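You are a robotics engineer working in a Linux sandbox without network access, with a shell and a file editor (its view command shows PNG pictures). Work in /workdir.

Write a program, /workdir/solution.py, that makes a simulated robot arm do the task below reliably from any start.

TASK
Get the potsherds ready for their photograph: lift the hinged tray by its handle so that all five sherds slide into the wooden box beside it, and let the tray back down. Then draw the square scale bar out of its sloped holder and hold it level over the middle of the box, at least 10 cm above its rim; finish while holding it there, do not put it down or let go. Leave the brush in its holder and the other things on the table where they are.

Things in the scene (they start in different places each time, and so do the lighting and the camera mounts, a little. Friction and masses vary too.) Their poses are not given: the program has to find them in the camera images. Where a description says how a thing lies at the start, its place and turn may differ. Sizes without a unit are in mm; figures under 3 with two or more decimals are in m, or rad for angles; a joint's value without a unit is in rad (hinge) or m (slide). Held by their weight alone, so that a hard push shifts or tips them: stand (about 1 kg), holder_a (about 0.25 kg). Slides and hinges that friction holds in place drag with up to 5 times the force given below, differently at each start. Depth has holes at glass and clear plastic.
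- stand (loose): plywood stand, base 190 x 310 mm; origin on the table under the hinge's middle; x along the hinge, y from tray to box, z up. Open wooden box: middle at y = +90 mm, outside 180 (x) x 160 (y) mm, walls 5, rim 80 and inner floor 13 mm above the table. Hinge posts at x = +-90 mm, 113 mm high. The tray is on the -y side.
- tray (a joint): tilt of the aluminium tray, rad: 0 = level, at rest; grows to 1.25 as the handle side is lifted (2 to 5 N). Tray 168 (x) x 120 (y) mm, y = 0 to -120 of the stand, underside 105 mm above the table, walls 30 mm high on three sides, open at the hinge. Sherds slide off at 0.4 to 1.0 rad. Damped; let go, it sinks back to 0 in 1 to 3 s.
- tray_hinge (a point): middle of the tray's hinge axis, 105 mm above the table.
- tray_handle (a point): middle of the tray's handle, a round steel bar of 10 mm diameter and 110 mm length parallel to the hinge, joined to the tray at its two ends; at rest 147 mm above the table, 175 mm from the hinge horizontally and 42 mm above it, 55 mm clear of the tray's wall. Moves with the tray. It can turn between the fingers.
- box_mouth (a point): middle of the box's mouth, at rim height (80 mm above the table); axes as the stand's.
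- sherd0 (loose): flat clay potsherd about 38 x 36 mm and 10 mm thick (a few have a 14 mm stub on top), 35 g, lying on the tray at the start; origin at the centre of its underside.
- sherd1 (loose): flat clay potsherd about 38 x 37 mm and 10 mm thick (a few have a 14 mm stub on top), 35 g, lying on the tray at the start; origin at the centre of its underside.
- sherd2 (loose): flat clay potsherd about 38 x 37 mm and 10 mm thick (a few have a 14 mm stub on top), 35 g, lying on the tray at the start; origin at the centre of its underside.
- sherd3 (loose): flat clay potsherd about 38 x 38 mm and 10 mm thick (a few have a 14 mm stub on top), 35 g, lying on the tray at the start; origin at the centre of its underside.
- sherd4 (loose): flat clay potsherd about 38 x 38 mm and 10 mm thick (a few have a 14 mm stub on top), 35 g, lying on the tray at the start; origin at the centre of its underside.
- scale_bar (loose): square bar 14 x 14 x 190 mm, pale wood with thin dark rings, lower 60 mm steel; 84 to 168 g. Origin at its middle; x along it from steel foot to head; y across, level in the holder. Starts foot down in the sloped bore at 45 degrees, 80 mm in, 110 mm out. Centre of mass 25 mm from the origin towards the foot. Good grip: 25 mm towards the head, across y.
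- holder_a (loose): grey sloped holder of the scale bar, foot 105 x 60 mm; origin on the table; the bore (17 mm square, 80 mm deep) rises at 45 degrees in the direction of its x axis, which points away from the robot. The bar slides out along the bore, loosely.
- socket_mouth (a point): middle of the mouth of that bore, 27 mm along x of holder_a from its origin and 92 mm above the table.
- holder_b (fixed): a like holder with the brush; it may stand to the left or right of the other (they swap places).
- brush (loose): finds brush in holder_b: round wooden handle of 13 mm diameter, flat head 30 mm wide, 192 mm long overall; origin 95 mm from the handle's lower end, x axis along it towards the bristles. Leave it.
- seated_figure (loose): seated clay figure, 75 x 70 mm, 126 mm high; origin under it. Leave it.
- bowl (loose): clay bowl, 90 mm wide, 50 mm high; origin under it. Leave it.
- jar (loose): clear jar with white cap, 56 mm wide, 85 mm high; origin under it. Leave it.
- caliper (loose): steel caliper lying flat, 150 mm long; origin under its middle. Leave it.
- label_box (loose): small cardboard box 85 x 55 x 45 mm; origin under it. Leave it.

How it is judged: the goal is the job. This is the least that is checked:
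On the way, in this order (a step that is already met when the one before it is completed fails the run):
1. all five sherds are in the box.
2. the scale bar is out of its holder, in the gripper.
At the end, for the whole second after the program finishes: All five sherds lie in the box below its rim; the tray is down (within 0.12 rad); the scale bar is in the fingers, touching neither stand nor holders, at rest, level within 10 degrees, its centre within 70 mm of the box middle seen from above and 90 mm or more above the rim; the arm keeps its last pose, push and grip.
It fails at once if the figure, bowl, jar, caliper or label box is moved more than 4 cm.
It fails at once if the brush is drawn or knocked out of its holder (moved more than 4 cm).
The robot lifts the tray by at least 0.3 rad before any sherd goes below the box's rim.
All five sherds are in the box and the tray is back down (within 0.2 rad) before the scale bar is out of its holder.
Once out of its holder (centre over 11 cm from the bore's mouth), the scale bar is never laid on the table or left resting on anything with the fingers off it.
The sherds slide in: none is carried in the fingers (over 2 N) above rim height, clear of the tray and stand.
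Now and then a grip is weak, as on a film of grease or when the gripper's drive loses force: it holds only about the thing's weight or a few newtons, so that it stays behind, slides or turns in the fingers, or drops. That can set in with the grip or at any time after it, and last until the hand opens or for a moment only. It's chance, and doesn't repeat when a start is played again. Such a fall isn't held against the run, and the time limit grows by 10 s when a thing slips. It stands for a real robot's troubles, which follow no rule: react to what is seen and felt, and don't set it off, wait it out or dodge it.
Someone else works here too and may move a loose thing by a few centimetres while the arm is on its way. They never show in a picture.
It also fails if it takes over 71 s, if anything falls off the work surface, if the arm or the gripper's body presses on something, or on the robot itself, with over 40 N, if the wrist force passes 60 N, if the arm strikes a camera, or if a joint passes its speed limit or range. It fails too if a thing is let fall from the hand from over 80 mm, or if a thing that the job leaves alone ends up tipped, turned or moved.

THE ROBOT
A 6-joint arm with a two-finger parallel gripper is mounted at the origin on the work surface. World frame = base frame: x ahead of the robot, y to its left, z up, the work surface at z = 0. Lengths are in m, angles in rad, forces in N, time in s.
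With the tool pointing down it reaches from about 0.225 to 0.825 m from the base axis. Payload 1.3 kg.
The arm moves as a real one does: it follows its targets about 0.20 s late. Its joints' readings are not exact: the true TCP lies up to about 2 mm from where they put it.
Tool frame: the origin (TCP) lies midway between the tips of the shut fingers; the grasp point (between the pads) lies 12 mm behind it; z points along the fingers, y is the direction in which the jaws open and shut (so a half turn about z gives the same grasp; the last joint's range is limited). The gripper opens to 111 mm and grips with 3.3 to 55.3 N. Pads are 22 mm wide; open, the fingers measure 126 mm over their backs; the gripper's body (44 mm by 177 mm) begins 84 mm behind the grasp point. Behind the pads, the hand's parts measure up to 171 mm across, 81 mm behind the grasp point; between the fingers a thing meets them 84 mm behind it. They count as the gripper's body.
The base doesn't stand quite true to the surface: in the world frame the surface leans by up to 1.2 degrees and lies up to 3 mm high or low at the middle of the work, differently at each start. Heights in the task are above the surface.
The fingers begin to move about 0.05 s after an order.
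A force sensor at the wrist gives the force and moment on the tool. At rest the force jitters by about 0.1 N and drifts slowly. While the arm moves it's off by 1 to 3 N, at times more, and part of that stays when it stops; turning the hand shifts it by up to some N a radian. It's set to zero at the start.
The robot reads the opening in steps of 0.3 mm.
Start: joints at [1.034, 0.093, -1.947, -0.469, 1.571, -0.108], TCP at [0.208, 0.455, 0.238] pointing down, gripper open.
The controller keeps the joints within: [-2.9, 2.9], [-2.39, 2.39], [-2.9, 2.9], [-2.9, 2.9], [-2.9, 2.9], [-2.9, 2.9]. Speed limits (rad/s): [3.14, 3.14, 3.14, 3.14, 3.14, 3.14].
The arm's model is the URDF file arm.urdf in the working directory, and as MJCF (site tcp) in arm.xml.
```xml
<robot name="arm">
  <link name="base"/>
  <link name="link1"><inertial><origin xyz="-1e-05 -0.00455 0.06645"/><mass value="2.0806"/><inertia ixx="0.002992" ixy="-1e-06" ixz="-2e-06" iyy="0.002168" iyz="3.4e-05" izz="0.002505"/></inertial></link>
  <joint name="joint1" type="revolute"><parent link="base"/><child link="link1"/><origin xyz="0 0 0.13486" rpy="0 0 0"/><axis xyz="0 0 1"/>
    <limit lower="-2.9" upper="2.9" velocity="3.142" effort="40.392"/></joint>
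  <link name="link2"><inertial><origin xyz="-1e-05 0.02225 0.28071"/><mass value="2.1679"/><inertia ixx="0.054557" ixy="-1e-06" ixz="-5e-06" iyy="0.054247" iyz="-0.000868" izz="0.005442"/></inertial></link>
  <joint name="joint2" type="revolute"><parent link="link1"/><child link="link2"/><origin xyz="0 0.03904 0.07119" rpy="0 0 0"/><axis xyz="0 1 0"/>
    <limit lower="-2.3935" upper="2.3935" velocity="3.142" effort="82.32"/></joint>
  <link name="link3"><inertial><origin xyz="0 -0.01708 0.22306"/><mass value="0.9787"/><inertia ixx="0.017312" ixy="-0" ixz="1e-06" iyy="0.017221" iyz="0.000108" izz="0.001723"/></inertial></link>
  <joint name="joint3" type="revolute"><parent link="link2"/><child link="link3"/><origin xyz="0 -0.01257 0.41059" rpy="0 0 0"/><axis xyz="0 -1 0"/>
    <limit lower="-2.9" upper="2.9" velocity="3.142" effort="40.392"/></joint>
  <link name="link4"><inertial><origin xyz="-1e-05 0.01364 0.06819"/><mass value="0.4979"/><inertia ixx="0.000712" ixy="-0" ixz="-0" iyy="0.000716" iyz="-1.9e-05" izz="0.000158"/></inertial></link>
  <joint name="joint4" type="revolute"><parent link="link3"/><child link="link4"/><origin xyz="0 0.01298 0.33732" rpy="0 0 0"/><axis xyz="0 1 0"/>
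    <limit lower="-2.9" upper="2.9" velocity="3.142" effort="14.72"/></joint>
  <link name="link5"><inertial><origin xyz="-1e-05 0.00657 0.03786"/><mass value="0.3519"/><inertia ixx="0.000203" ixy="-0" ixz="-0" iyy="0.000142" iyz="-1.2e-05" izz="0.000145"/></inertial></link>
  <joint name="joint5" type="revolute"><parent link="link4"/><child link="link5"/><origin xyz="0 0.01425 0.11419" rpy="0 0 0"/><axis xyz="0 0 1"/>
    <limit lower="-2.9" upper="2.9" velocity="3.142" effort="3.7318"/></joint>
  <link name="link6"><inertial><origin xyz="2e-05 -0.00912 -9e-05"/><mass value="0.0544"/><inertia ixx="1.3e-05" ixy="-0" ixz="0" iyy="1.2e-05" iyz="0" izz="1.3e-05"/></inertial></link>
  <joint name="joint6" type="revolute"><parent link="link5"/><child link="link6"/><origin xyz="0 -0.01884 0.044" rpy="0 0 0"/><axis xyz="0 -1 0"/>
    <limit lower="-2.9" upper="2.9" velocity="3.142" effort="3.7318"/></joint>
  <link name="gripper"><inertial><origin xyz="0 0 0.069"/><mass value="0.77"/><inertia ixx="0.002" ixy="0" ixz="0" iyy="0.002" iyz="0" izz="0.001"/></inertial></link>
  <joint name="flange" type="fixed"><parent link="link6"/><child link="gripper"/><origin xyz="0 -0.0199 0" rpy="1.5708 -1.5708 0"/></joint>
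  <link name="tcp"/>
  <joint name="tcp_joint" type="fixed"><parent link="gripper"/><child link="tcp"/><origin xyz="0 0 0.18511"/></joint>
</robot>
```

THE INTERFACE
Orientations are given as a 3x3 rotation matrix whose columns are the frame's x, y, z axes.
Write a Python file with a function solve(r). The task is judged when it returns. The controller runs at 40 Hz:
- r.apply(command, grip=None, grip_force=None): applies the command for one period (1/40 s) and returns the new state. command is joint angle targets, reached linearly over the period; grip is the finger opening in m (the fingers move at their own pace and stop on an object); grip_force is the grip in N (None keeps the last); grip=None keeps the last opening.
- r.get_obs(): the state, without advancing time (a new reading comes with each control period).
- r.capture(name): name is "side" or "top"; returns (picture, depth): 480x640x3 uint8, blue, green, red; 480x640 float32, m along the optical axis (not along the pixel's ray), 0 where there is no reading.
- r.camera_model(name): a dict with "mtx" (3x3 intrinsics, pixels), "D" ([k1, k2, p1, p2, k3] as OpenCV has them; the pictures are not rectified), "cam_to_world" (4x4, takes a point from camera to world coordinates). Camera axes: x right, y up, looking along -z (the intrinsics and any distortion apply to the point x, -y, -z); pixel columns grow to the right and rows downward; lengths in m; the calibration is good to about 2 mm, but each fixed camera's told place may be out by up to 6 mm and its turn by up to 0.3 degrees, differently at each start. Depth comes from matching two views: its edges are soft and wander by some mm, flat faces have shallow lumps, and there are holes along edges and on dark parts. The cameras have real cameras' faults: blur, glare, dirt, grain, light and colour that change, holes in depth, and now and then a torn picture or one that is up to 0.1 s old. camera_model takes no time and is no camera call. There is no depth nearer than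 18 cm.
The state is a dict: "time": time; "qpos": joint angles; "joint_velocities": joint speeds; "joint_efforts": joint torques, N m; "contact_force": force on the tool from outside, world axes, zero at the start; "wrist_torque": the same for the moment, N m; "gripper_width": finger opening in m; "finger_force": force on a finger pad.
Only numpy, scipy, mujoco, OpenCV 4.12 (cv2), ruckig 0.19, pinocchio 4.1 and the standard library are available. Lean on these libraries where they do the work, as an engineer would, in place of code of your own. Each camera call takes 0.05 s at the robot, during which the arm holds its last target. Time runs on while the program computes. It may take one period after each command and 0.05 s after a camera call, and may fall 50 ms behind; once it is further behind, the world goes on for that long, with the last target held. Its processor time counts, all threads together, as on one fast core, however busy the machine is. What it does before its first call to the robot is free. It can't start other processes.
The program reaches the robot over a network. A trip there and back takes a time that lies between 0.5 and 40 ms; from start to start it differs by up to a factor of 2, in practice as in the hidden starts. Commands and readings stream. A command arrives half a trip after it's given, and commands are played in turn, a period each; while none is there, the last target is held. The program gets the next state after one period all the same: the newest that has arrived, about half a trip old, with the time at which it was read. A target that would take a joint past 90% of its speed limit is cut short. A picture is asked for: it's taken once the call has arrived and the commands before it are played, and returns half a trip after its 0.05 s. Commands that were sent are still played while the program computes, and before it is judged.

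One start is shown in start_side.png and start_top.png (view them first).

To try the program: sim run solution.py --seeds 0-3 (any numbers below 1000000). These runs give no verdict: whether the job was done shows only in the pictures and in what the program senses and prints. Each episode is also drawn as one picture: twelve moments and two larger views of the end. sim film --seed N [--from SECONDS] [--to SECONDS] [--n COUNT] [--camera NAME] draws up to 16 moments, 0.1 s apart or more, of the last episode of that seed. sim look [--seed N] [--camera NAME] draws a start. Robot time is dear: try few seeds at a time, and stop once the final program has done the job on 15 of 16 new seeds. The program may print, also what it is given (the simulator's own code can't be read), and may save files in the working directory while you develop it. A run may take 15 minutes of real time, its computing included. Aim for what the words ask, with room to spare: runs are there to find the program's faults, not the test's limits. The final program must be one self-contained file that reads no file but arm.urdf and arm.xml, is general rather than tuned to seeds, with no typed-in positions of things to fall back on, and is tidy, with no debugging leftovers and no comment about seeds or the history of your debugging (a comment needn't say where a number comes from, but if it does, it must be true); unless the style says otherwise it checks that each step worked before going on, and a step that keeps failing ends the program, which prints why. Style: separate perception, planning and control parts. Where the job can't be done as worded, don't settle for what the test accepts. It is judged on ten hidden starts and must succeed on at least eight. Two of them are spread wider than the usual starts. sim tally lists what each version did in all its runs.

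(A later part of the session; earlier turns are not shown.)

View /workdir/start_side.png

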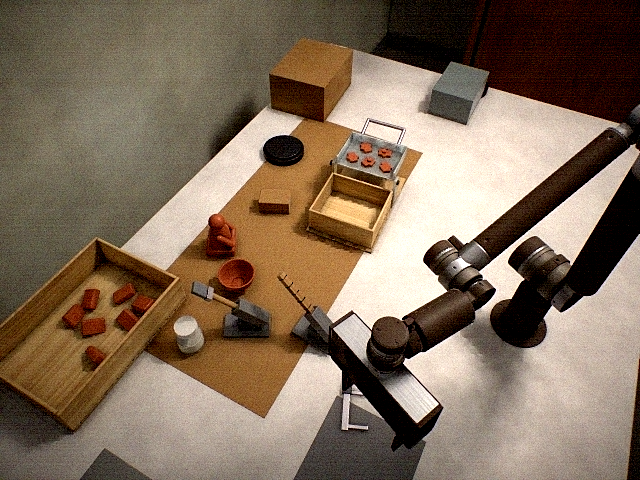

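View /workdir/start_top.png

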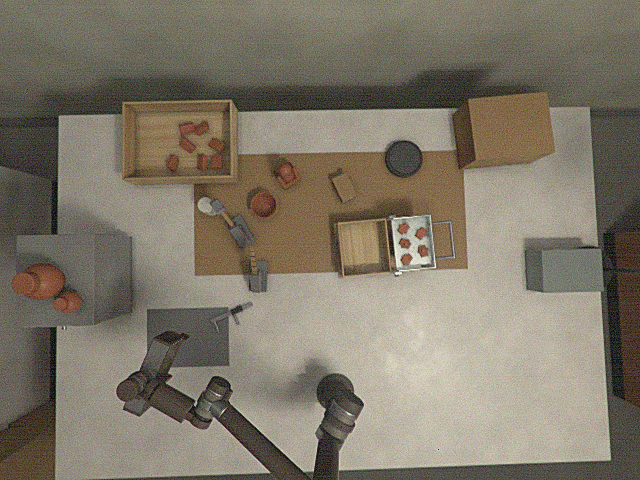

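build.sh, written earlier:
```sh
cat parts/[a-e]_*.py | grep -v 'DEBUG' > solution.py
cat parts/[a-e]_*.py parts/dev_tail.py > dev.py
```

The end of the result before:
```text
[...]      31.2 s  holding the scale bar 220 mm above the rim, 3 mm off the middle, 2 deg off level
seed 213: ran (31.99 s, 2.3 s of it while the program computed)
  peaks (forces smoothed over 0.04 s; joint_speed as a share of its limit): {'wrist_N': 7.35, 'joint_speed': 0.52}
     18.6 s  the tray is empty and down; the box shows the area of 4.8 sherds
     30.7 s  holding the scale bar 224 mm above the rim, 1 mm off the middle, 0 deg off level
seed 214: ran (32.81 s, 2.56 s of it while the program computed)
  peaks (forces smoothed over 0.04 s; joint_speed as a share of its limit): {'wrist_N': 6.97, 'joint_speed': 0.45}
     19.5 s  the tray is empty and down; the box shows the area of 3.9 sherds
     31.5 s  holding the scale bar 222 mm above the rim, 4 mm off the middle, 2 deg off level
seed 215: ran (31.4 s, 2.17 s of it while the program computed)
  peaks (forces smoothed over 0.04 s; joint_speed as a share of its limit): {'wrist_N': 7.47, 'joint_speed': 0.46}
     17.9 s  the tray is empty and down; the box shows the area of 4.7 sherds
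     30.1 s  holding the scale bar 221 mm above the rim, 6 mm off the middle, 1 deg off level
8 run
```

```bash
cd /workdir; rm pics/part*; for s in $(seq 200 215); do sim film --seed $s --from 0 --to 17.8 --n 2 --camera top >/dev/null; done; python - <<'E'
import cv2,glob,numpy as np
A=[];B=[]
for s in range(200,216):
    p=cv2.imread(glob.glob(f'pics/part_*_{s}.png')[0]); f=cv2.imread(glob.glob(f'pics/film_*_{s}.png')[0])
    a=cv2.resize(p[150:290,860:1020],None,fx=3,fy=3,interpolation=cv2.INTER_CUBIC); cv2.putText(a,str(s),(5,25),0,.8,(0,255,255),2); A.append(a)
    st=p[120:320,140:460]; en=f[675:,:600][120:320,140:460]
    b=cv2.resize(np.hstack([st,en]),None,fx=1.0,fy=1.0); cv2.putText(b,str(s),(5,20),0,.6,(0,255,255),2); B.append(b)
cv2.imwrite('t.png',np.vstack([np.hstack(A[i:i+4]) for i in range(0,16,4)]))
cv2.imwrite('s.png',cv2.resize(np.vstack([np.hstack(B[i:i+2]) for i in range(0,16,2)]),None,fx=1.25,fy=1.25))
E
sim film --seed 203 --from 23.5 --to 29 --n 8 --camera side; sim tally
```

View /workdir/t.png

View /workdir/s.png

```text
picture: /workdir/pics/part_16_203.png
versions 1-1: 8 runs
version 2, exp1.py: 2 runs, on seeds 0-1; peak wrist force 2 N, highest fall 0 mm, largest shift of a thing to be left alone 0 mm
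version 3, exp1.py: 2 runs, on seeds 0-1; peak wrist force 2 N, highest fall 0 mm, largest shift of a thing to be left alone 0 mm
version 4, dev.py: 2 runs, on seeds 0-1; peak wrist force 7 N, highest fall 60 mm, largest shift of a thing to be left alone 0 mm
version 5, dev.py: 8 runs, on seeds 2-9; peak wrist force 8 N, highest fall 58 mm, largest shift of a thing to be left alone 0 mm
version 6, fa.py: 2 runs, on seeds 10-11; peak wrist force 6 N, highest fall 152 mm, largest shift of a thing to be left alone 7 mm
version 7, fb.py: 2 runs, on seeds 12-13; peak wrist force 9 N, highest fall 62 mm, largest shift of a thing to be left alone 0 mm
version 8, fa.py: 2 runs, on seeds 14-15; peak wrist force 8 N, highest fall 55 mm, largest shift of a thing to be left alone 0 mm
version 9, fb.py: 2 runs, on seeds 16-17; peak wrist force 7 N, highest fall 58 mm, largest shift of a thing to be left alone 0 mm
version 10, fa.py: 3 runs, on seeds 18-20; peak wrist force 9 N, highest fall 130 mm, largest shift of a thing to be left alone 1 mm
version 11, solution.py: 16 runs, on seeds 100-115; peak wrist force 9 N, highest fall 61 mm, largest shift of a thing to be left alone 0 mm
version 12, dev.py: 2 runs, on seeds 110,115; peak wrist force 8 N, highest fall 59 mm, largest shift of a thing to be left alone 0 mm
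version 13, solution.py as it stands: 16 runs, on seeds 200-215; peak wrist force 8 N, highest fall 60 mm, largest shift of a thing to be left alone 0 mm
```

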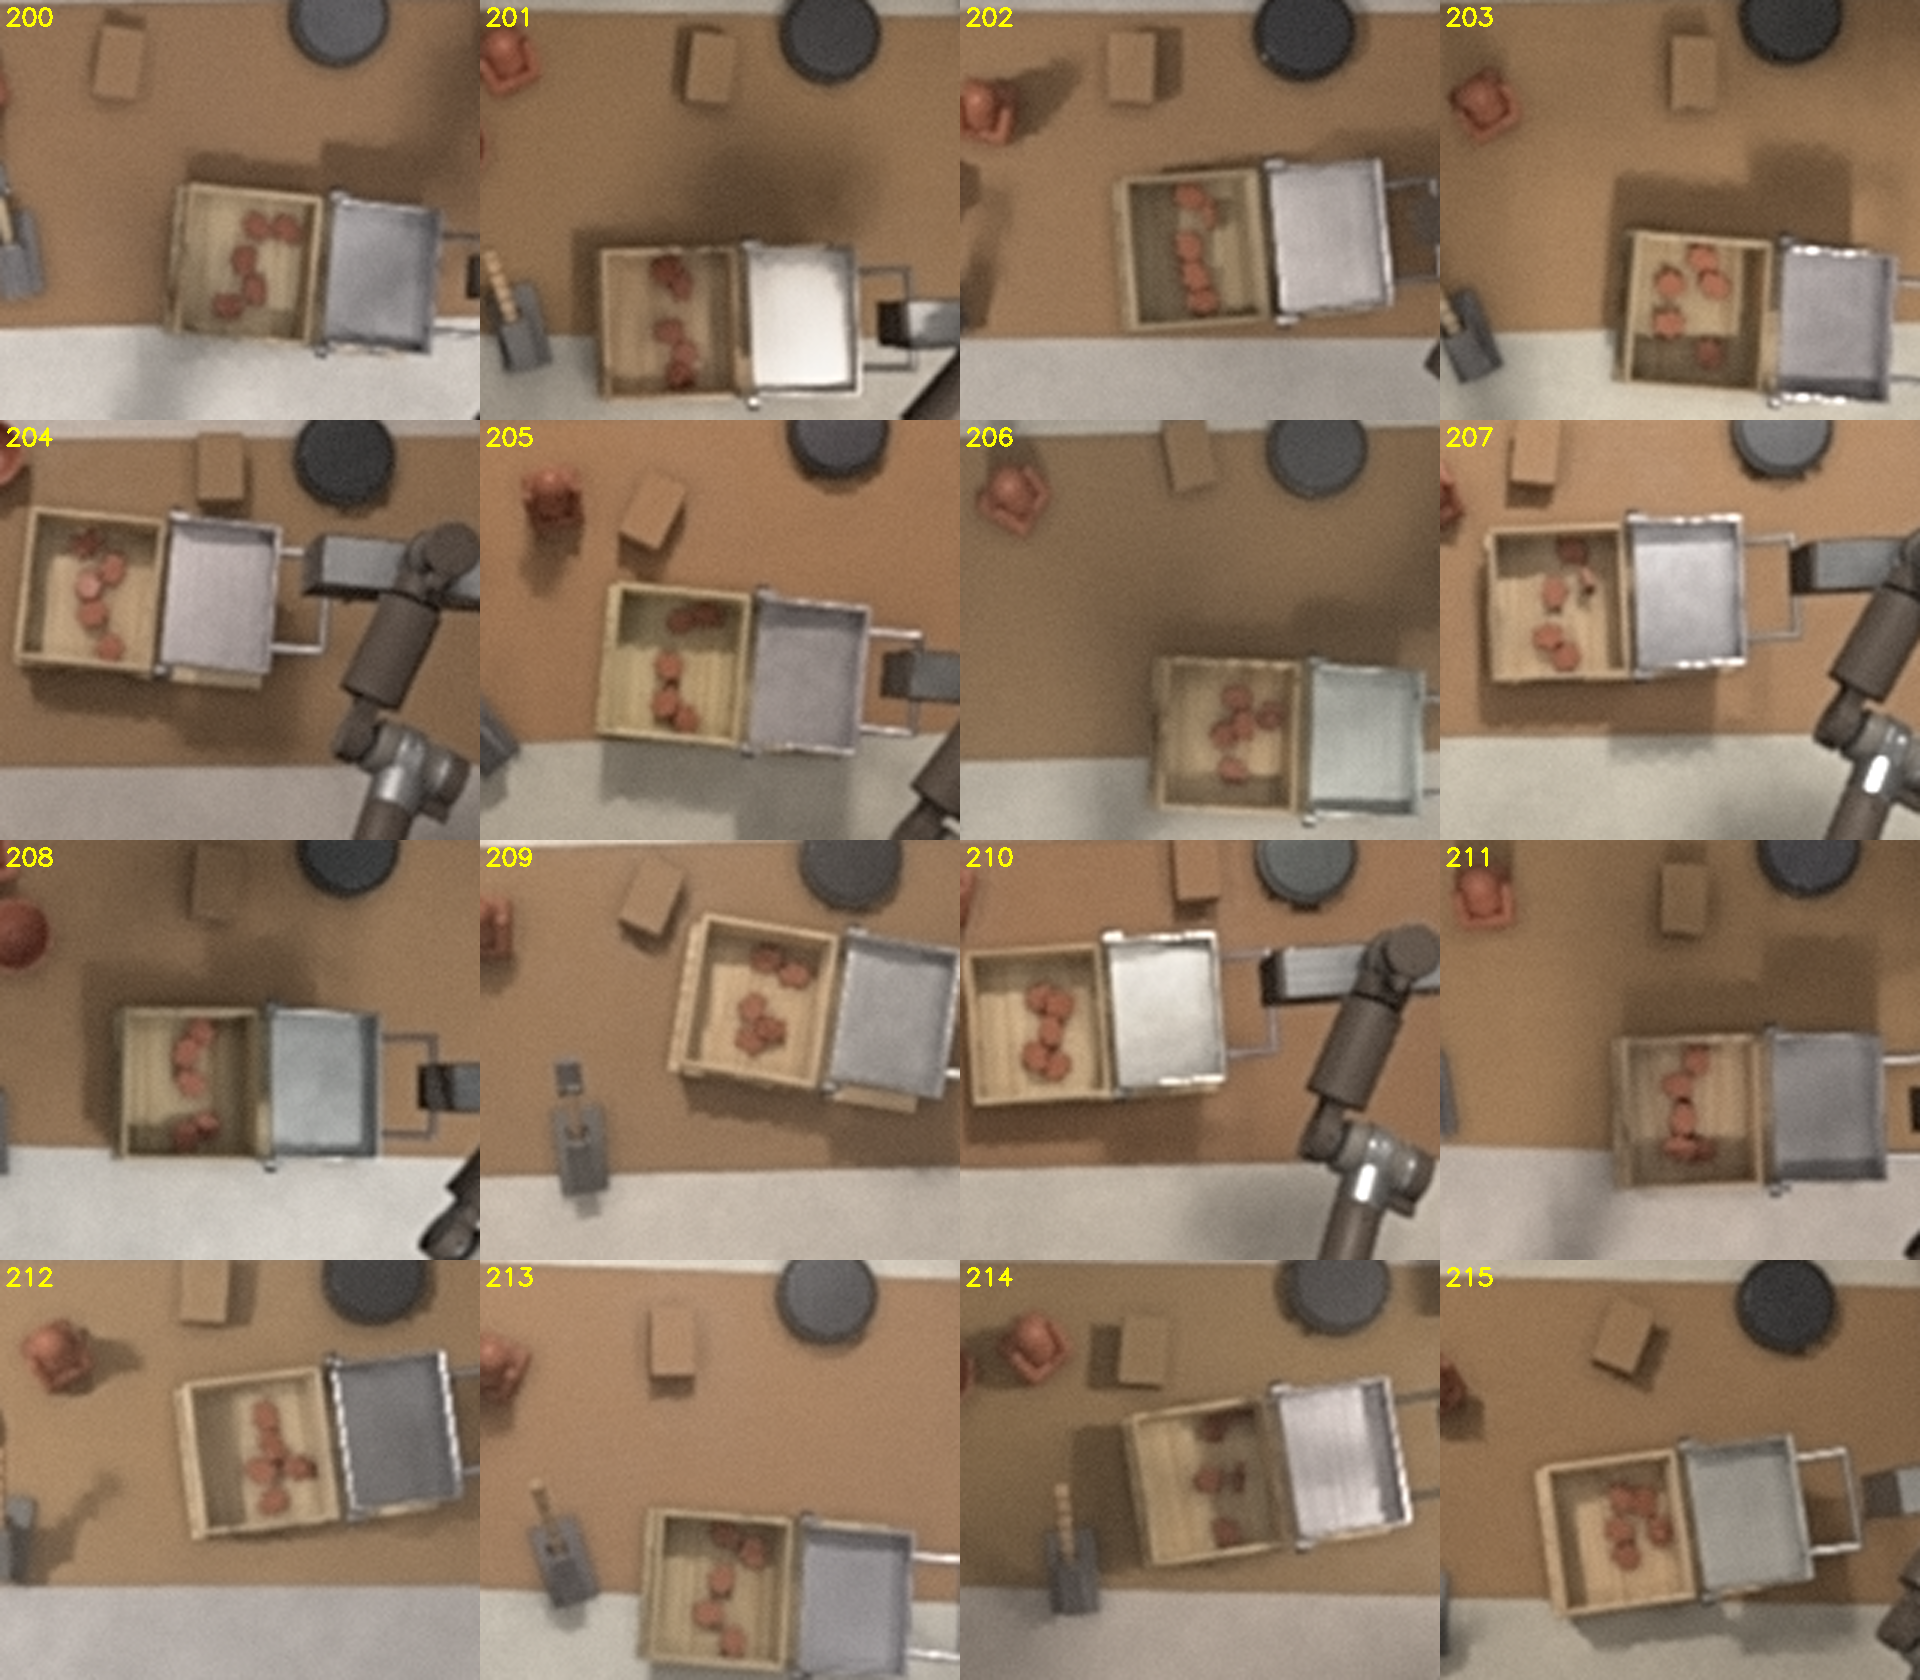

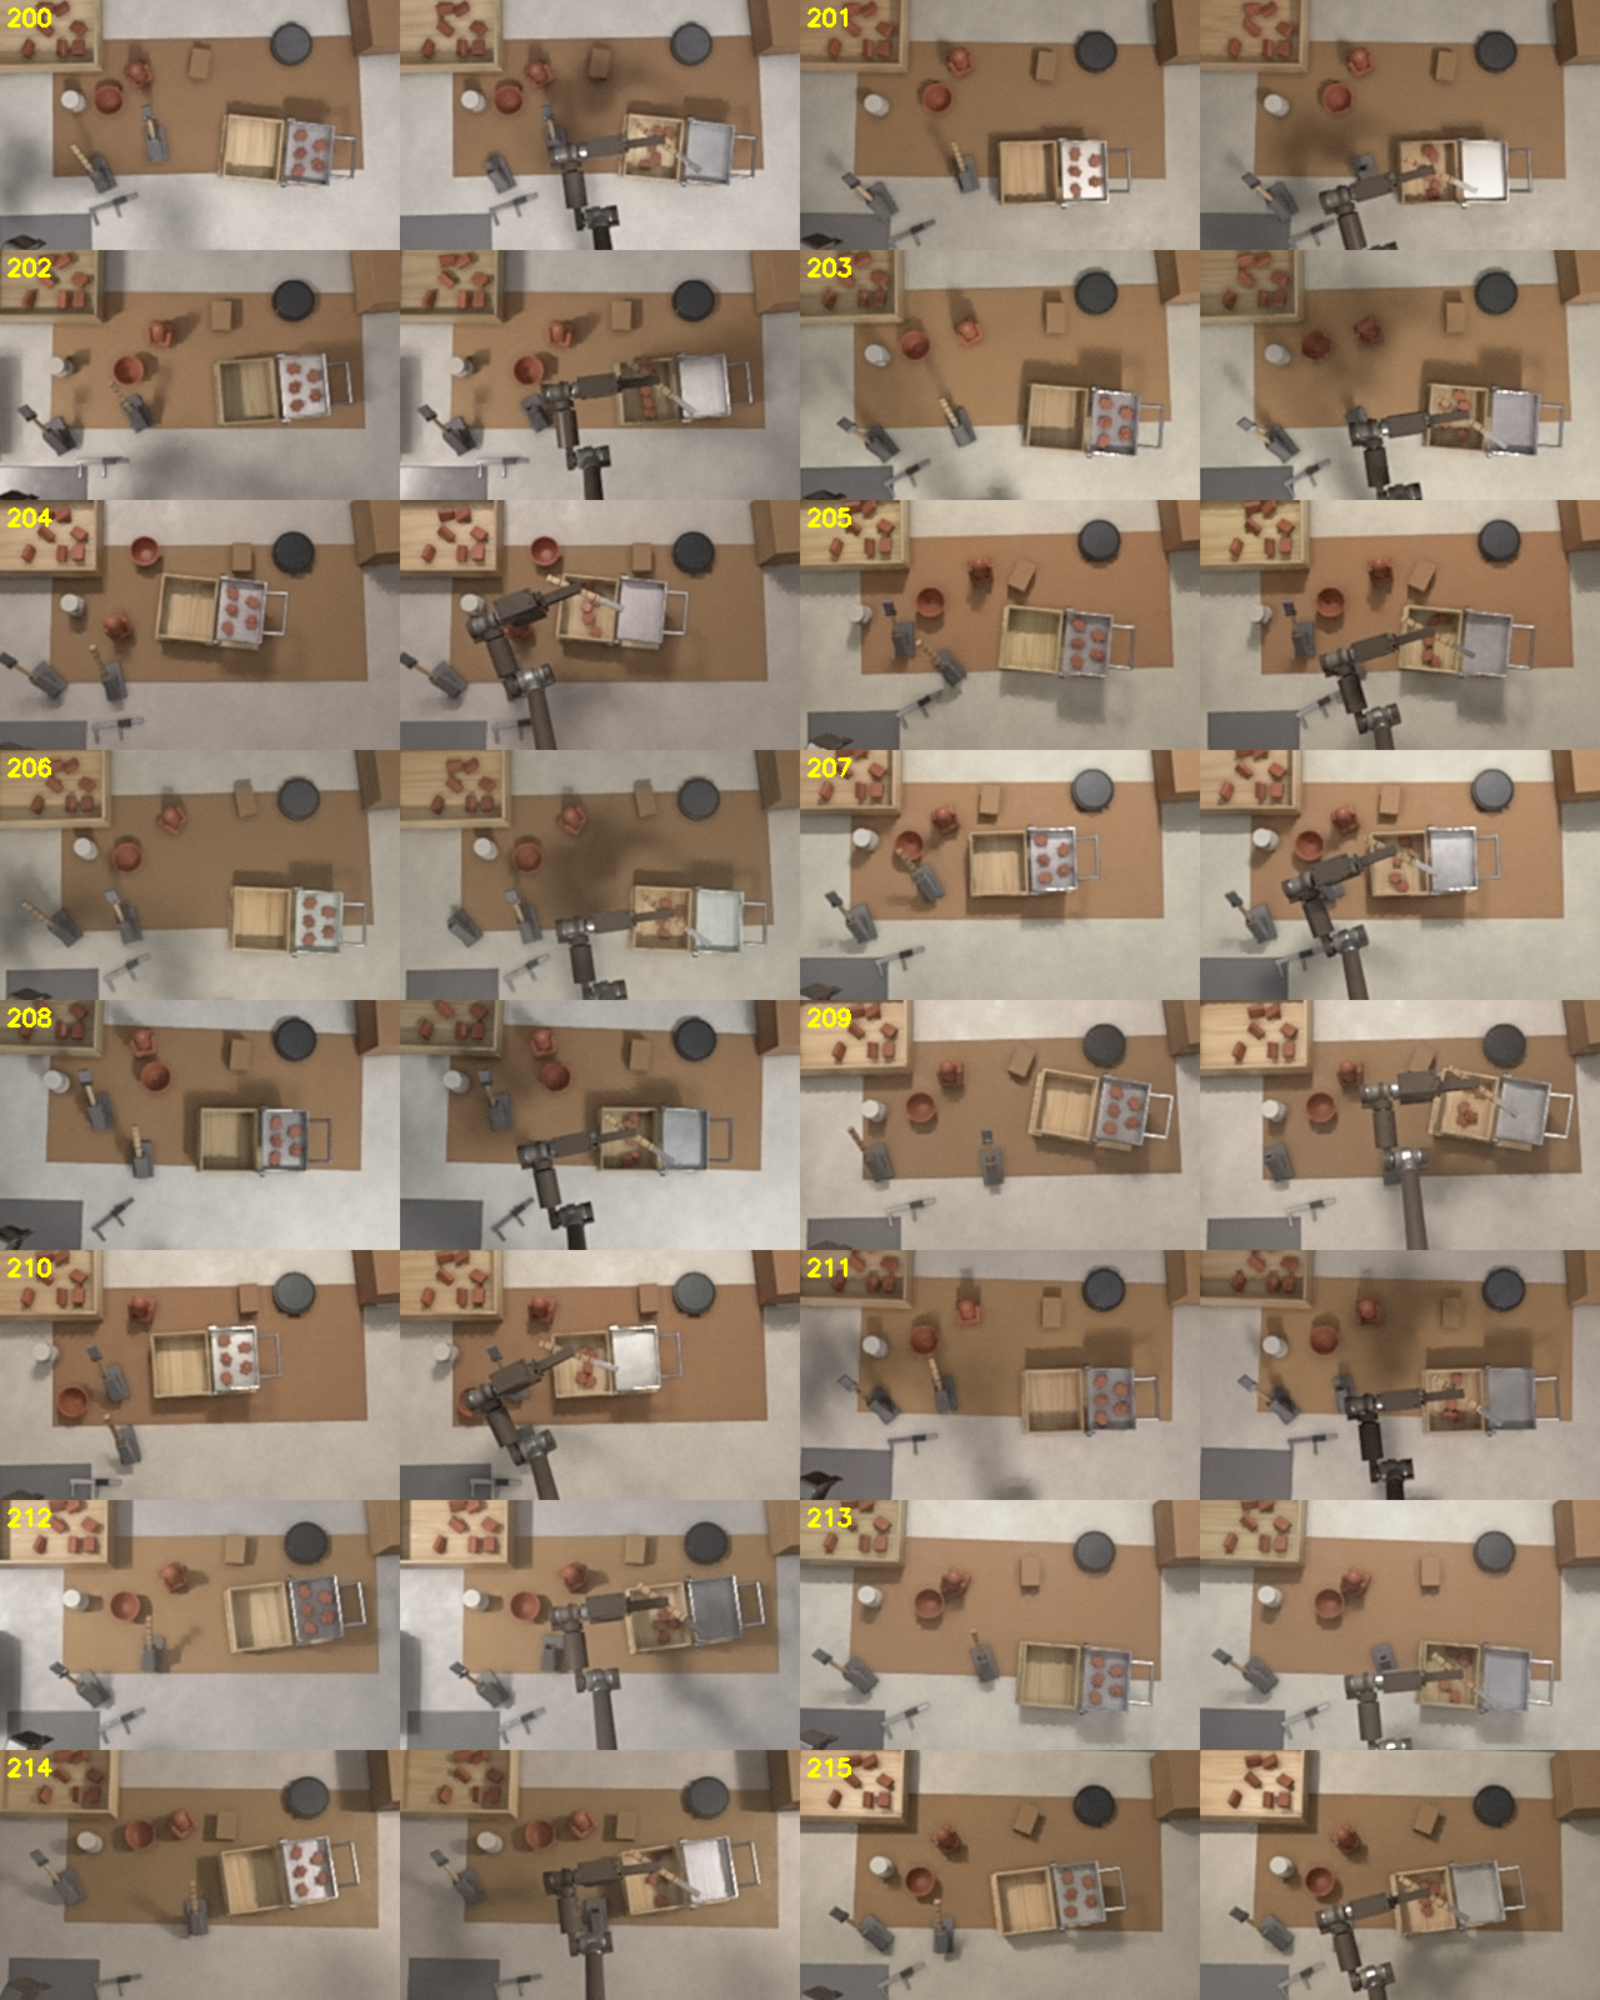

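```bash
cd /workdir; sim film --seed 214 --from 9.0 --to 12 --n 4 --camera top; sim film --seed 214 --from 12 --to 17 --n 2 --camera side; python - <<'E'
import cv2,glob,numpy as np,os
fs=sorted(glob.glob('pics/part_*_214.png'),key=os.path.getmtime)[-2:]
a,b=[cv2.imread(f) for f in fs]; print(a.shape,b.shape)
z=lambda im:cv2.resize(im,(480,480),interpolation=cv2.INTER_CUBIC)
h,w=450,600
T=[z(a[y+190:y+280,x+305:x+395]) for y in range(0,a.shape[0],h) for x in range(0,a.shape[1],w)]
S=[z(b[135:245,x+265:x+375]) for x in (0,600)]
cv2.imwrite('t.png',np.vstack([np.hstack(T[:3]),np.hstack([T[3]]+S)]))
E
```

View /workdir/t.png

View /workdir/pics/part_16_203.png

```text
picture: /workdir/pics/part_17_214.png
picture: /workdir/pics/part_18_214.png
(900, 1200, 3) (450, 1200, 3)
```

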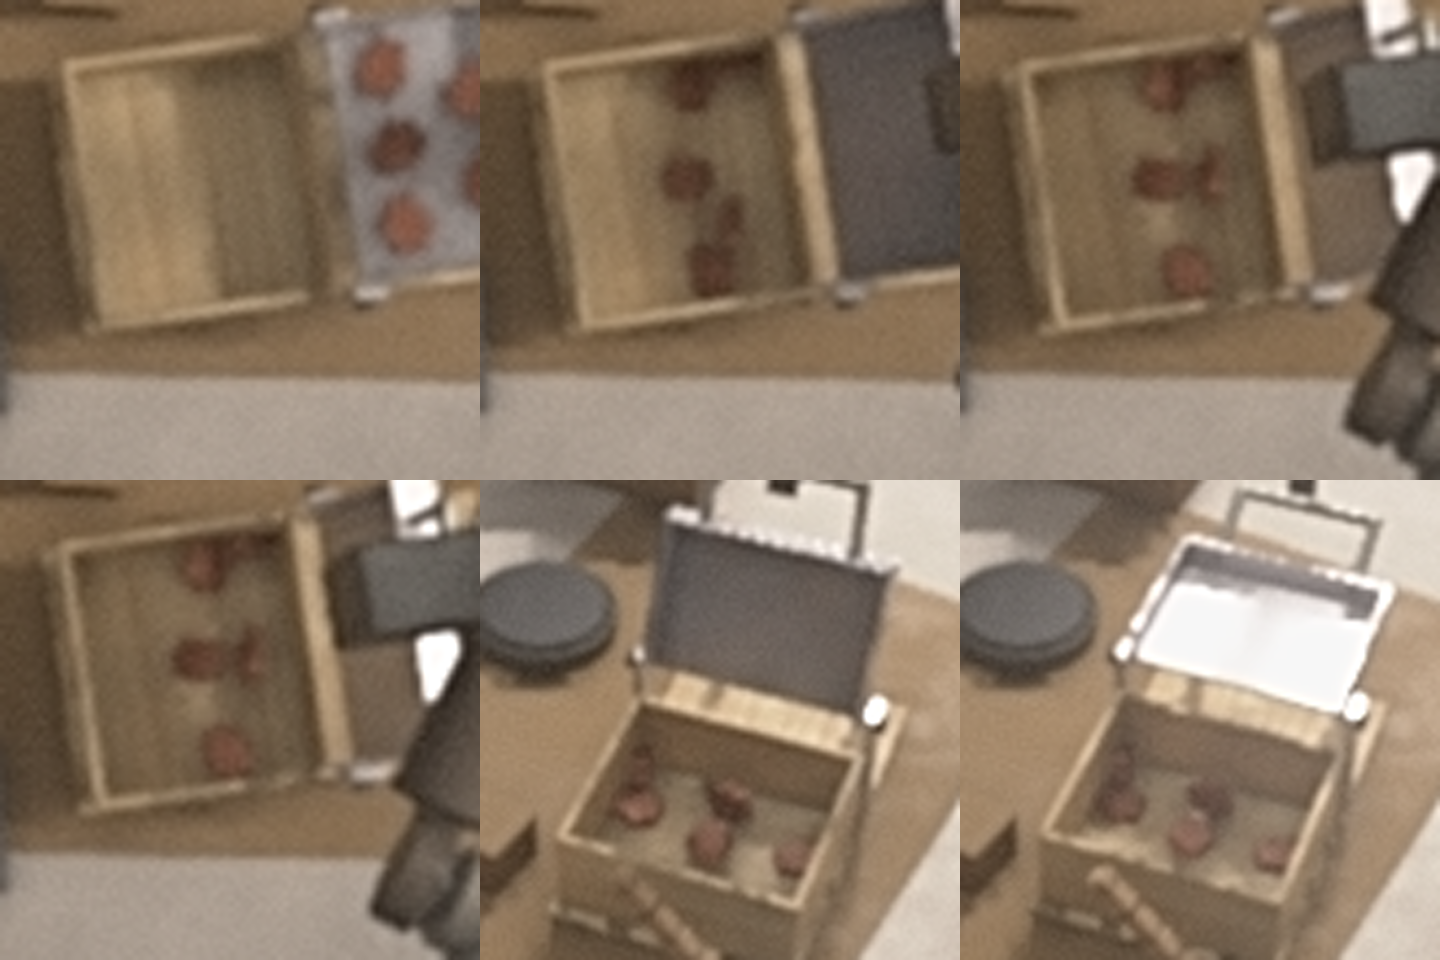

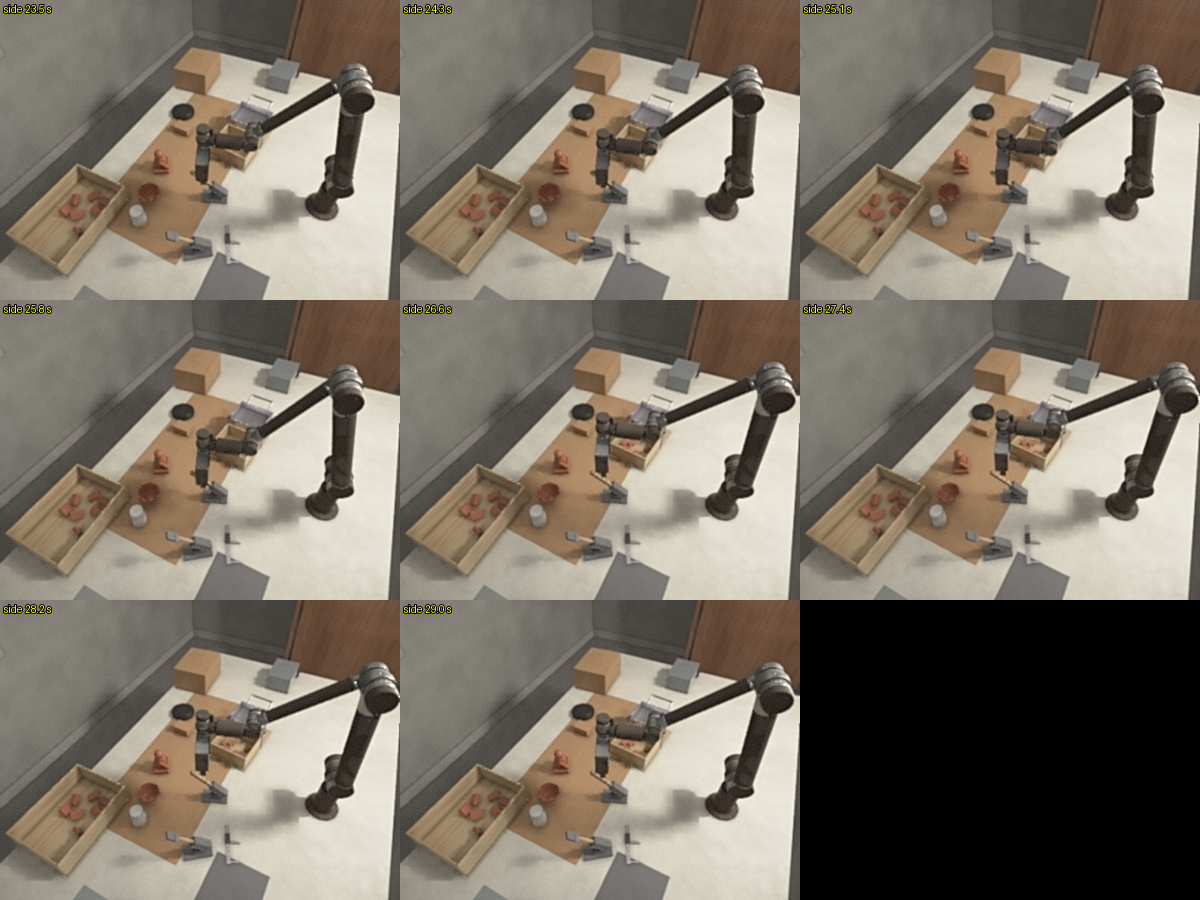

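```bash
cd /workdir; rm -rf data parts __pycache__ build.sh collect.py dev.py exp1.py fa.py fb.py lg.py lk.py mkfault.py out.txt t[1-5].py v[1-4].py d[0-7].png s.png t.png t1.png t2.png; ls; grep -n -i "debug\|seed\|open(\|pickle" solution.py; sim tally | tail -1
```

```text
arm.urdf
arm.xml
pics
solution.py
start_side.png
start_top.png
842:    def open(self):
925:        self.arm.open()
version 13, solution.py as it stands: 16 runs, on seeds 200-215; peak wrist force 8 N, highest fall 60 mm, largest shift of a thing to be left alone 0 mm
```

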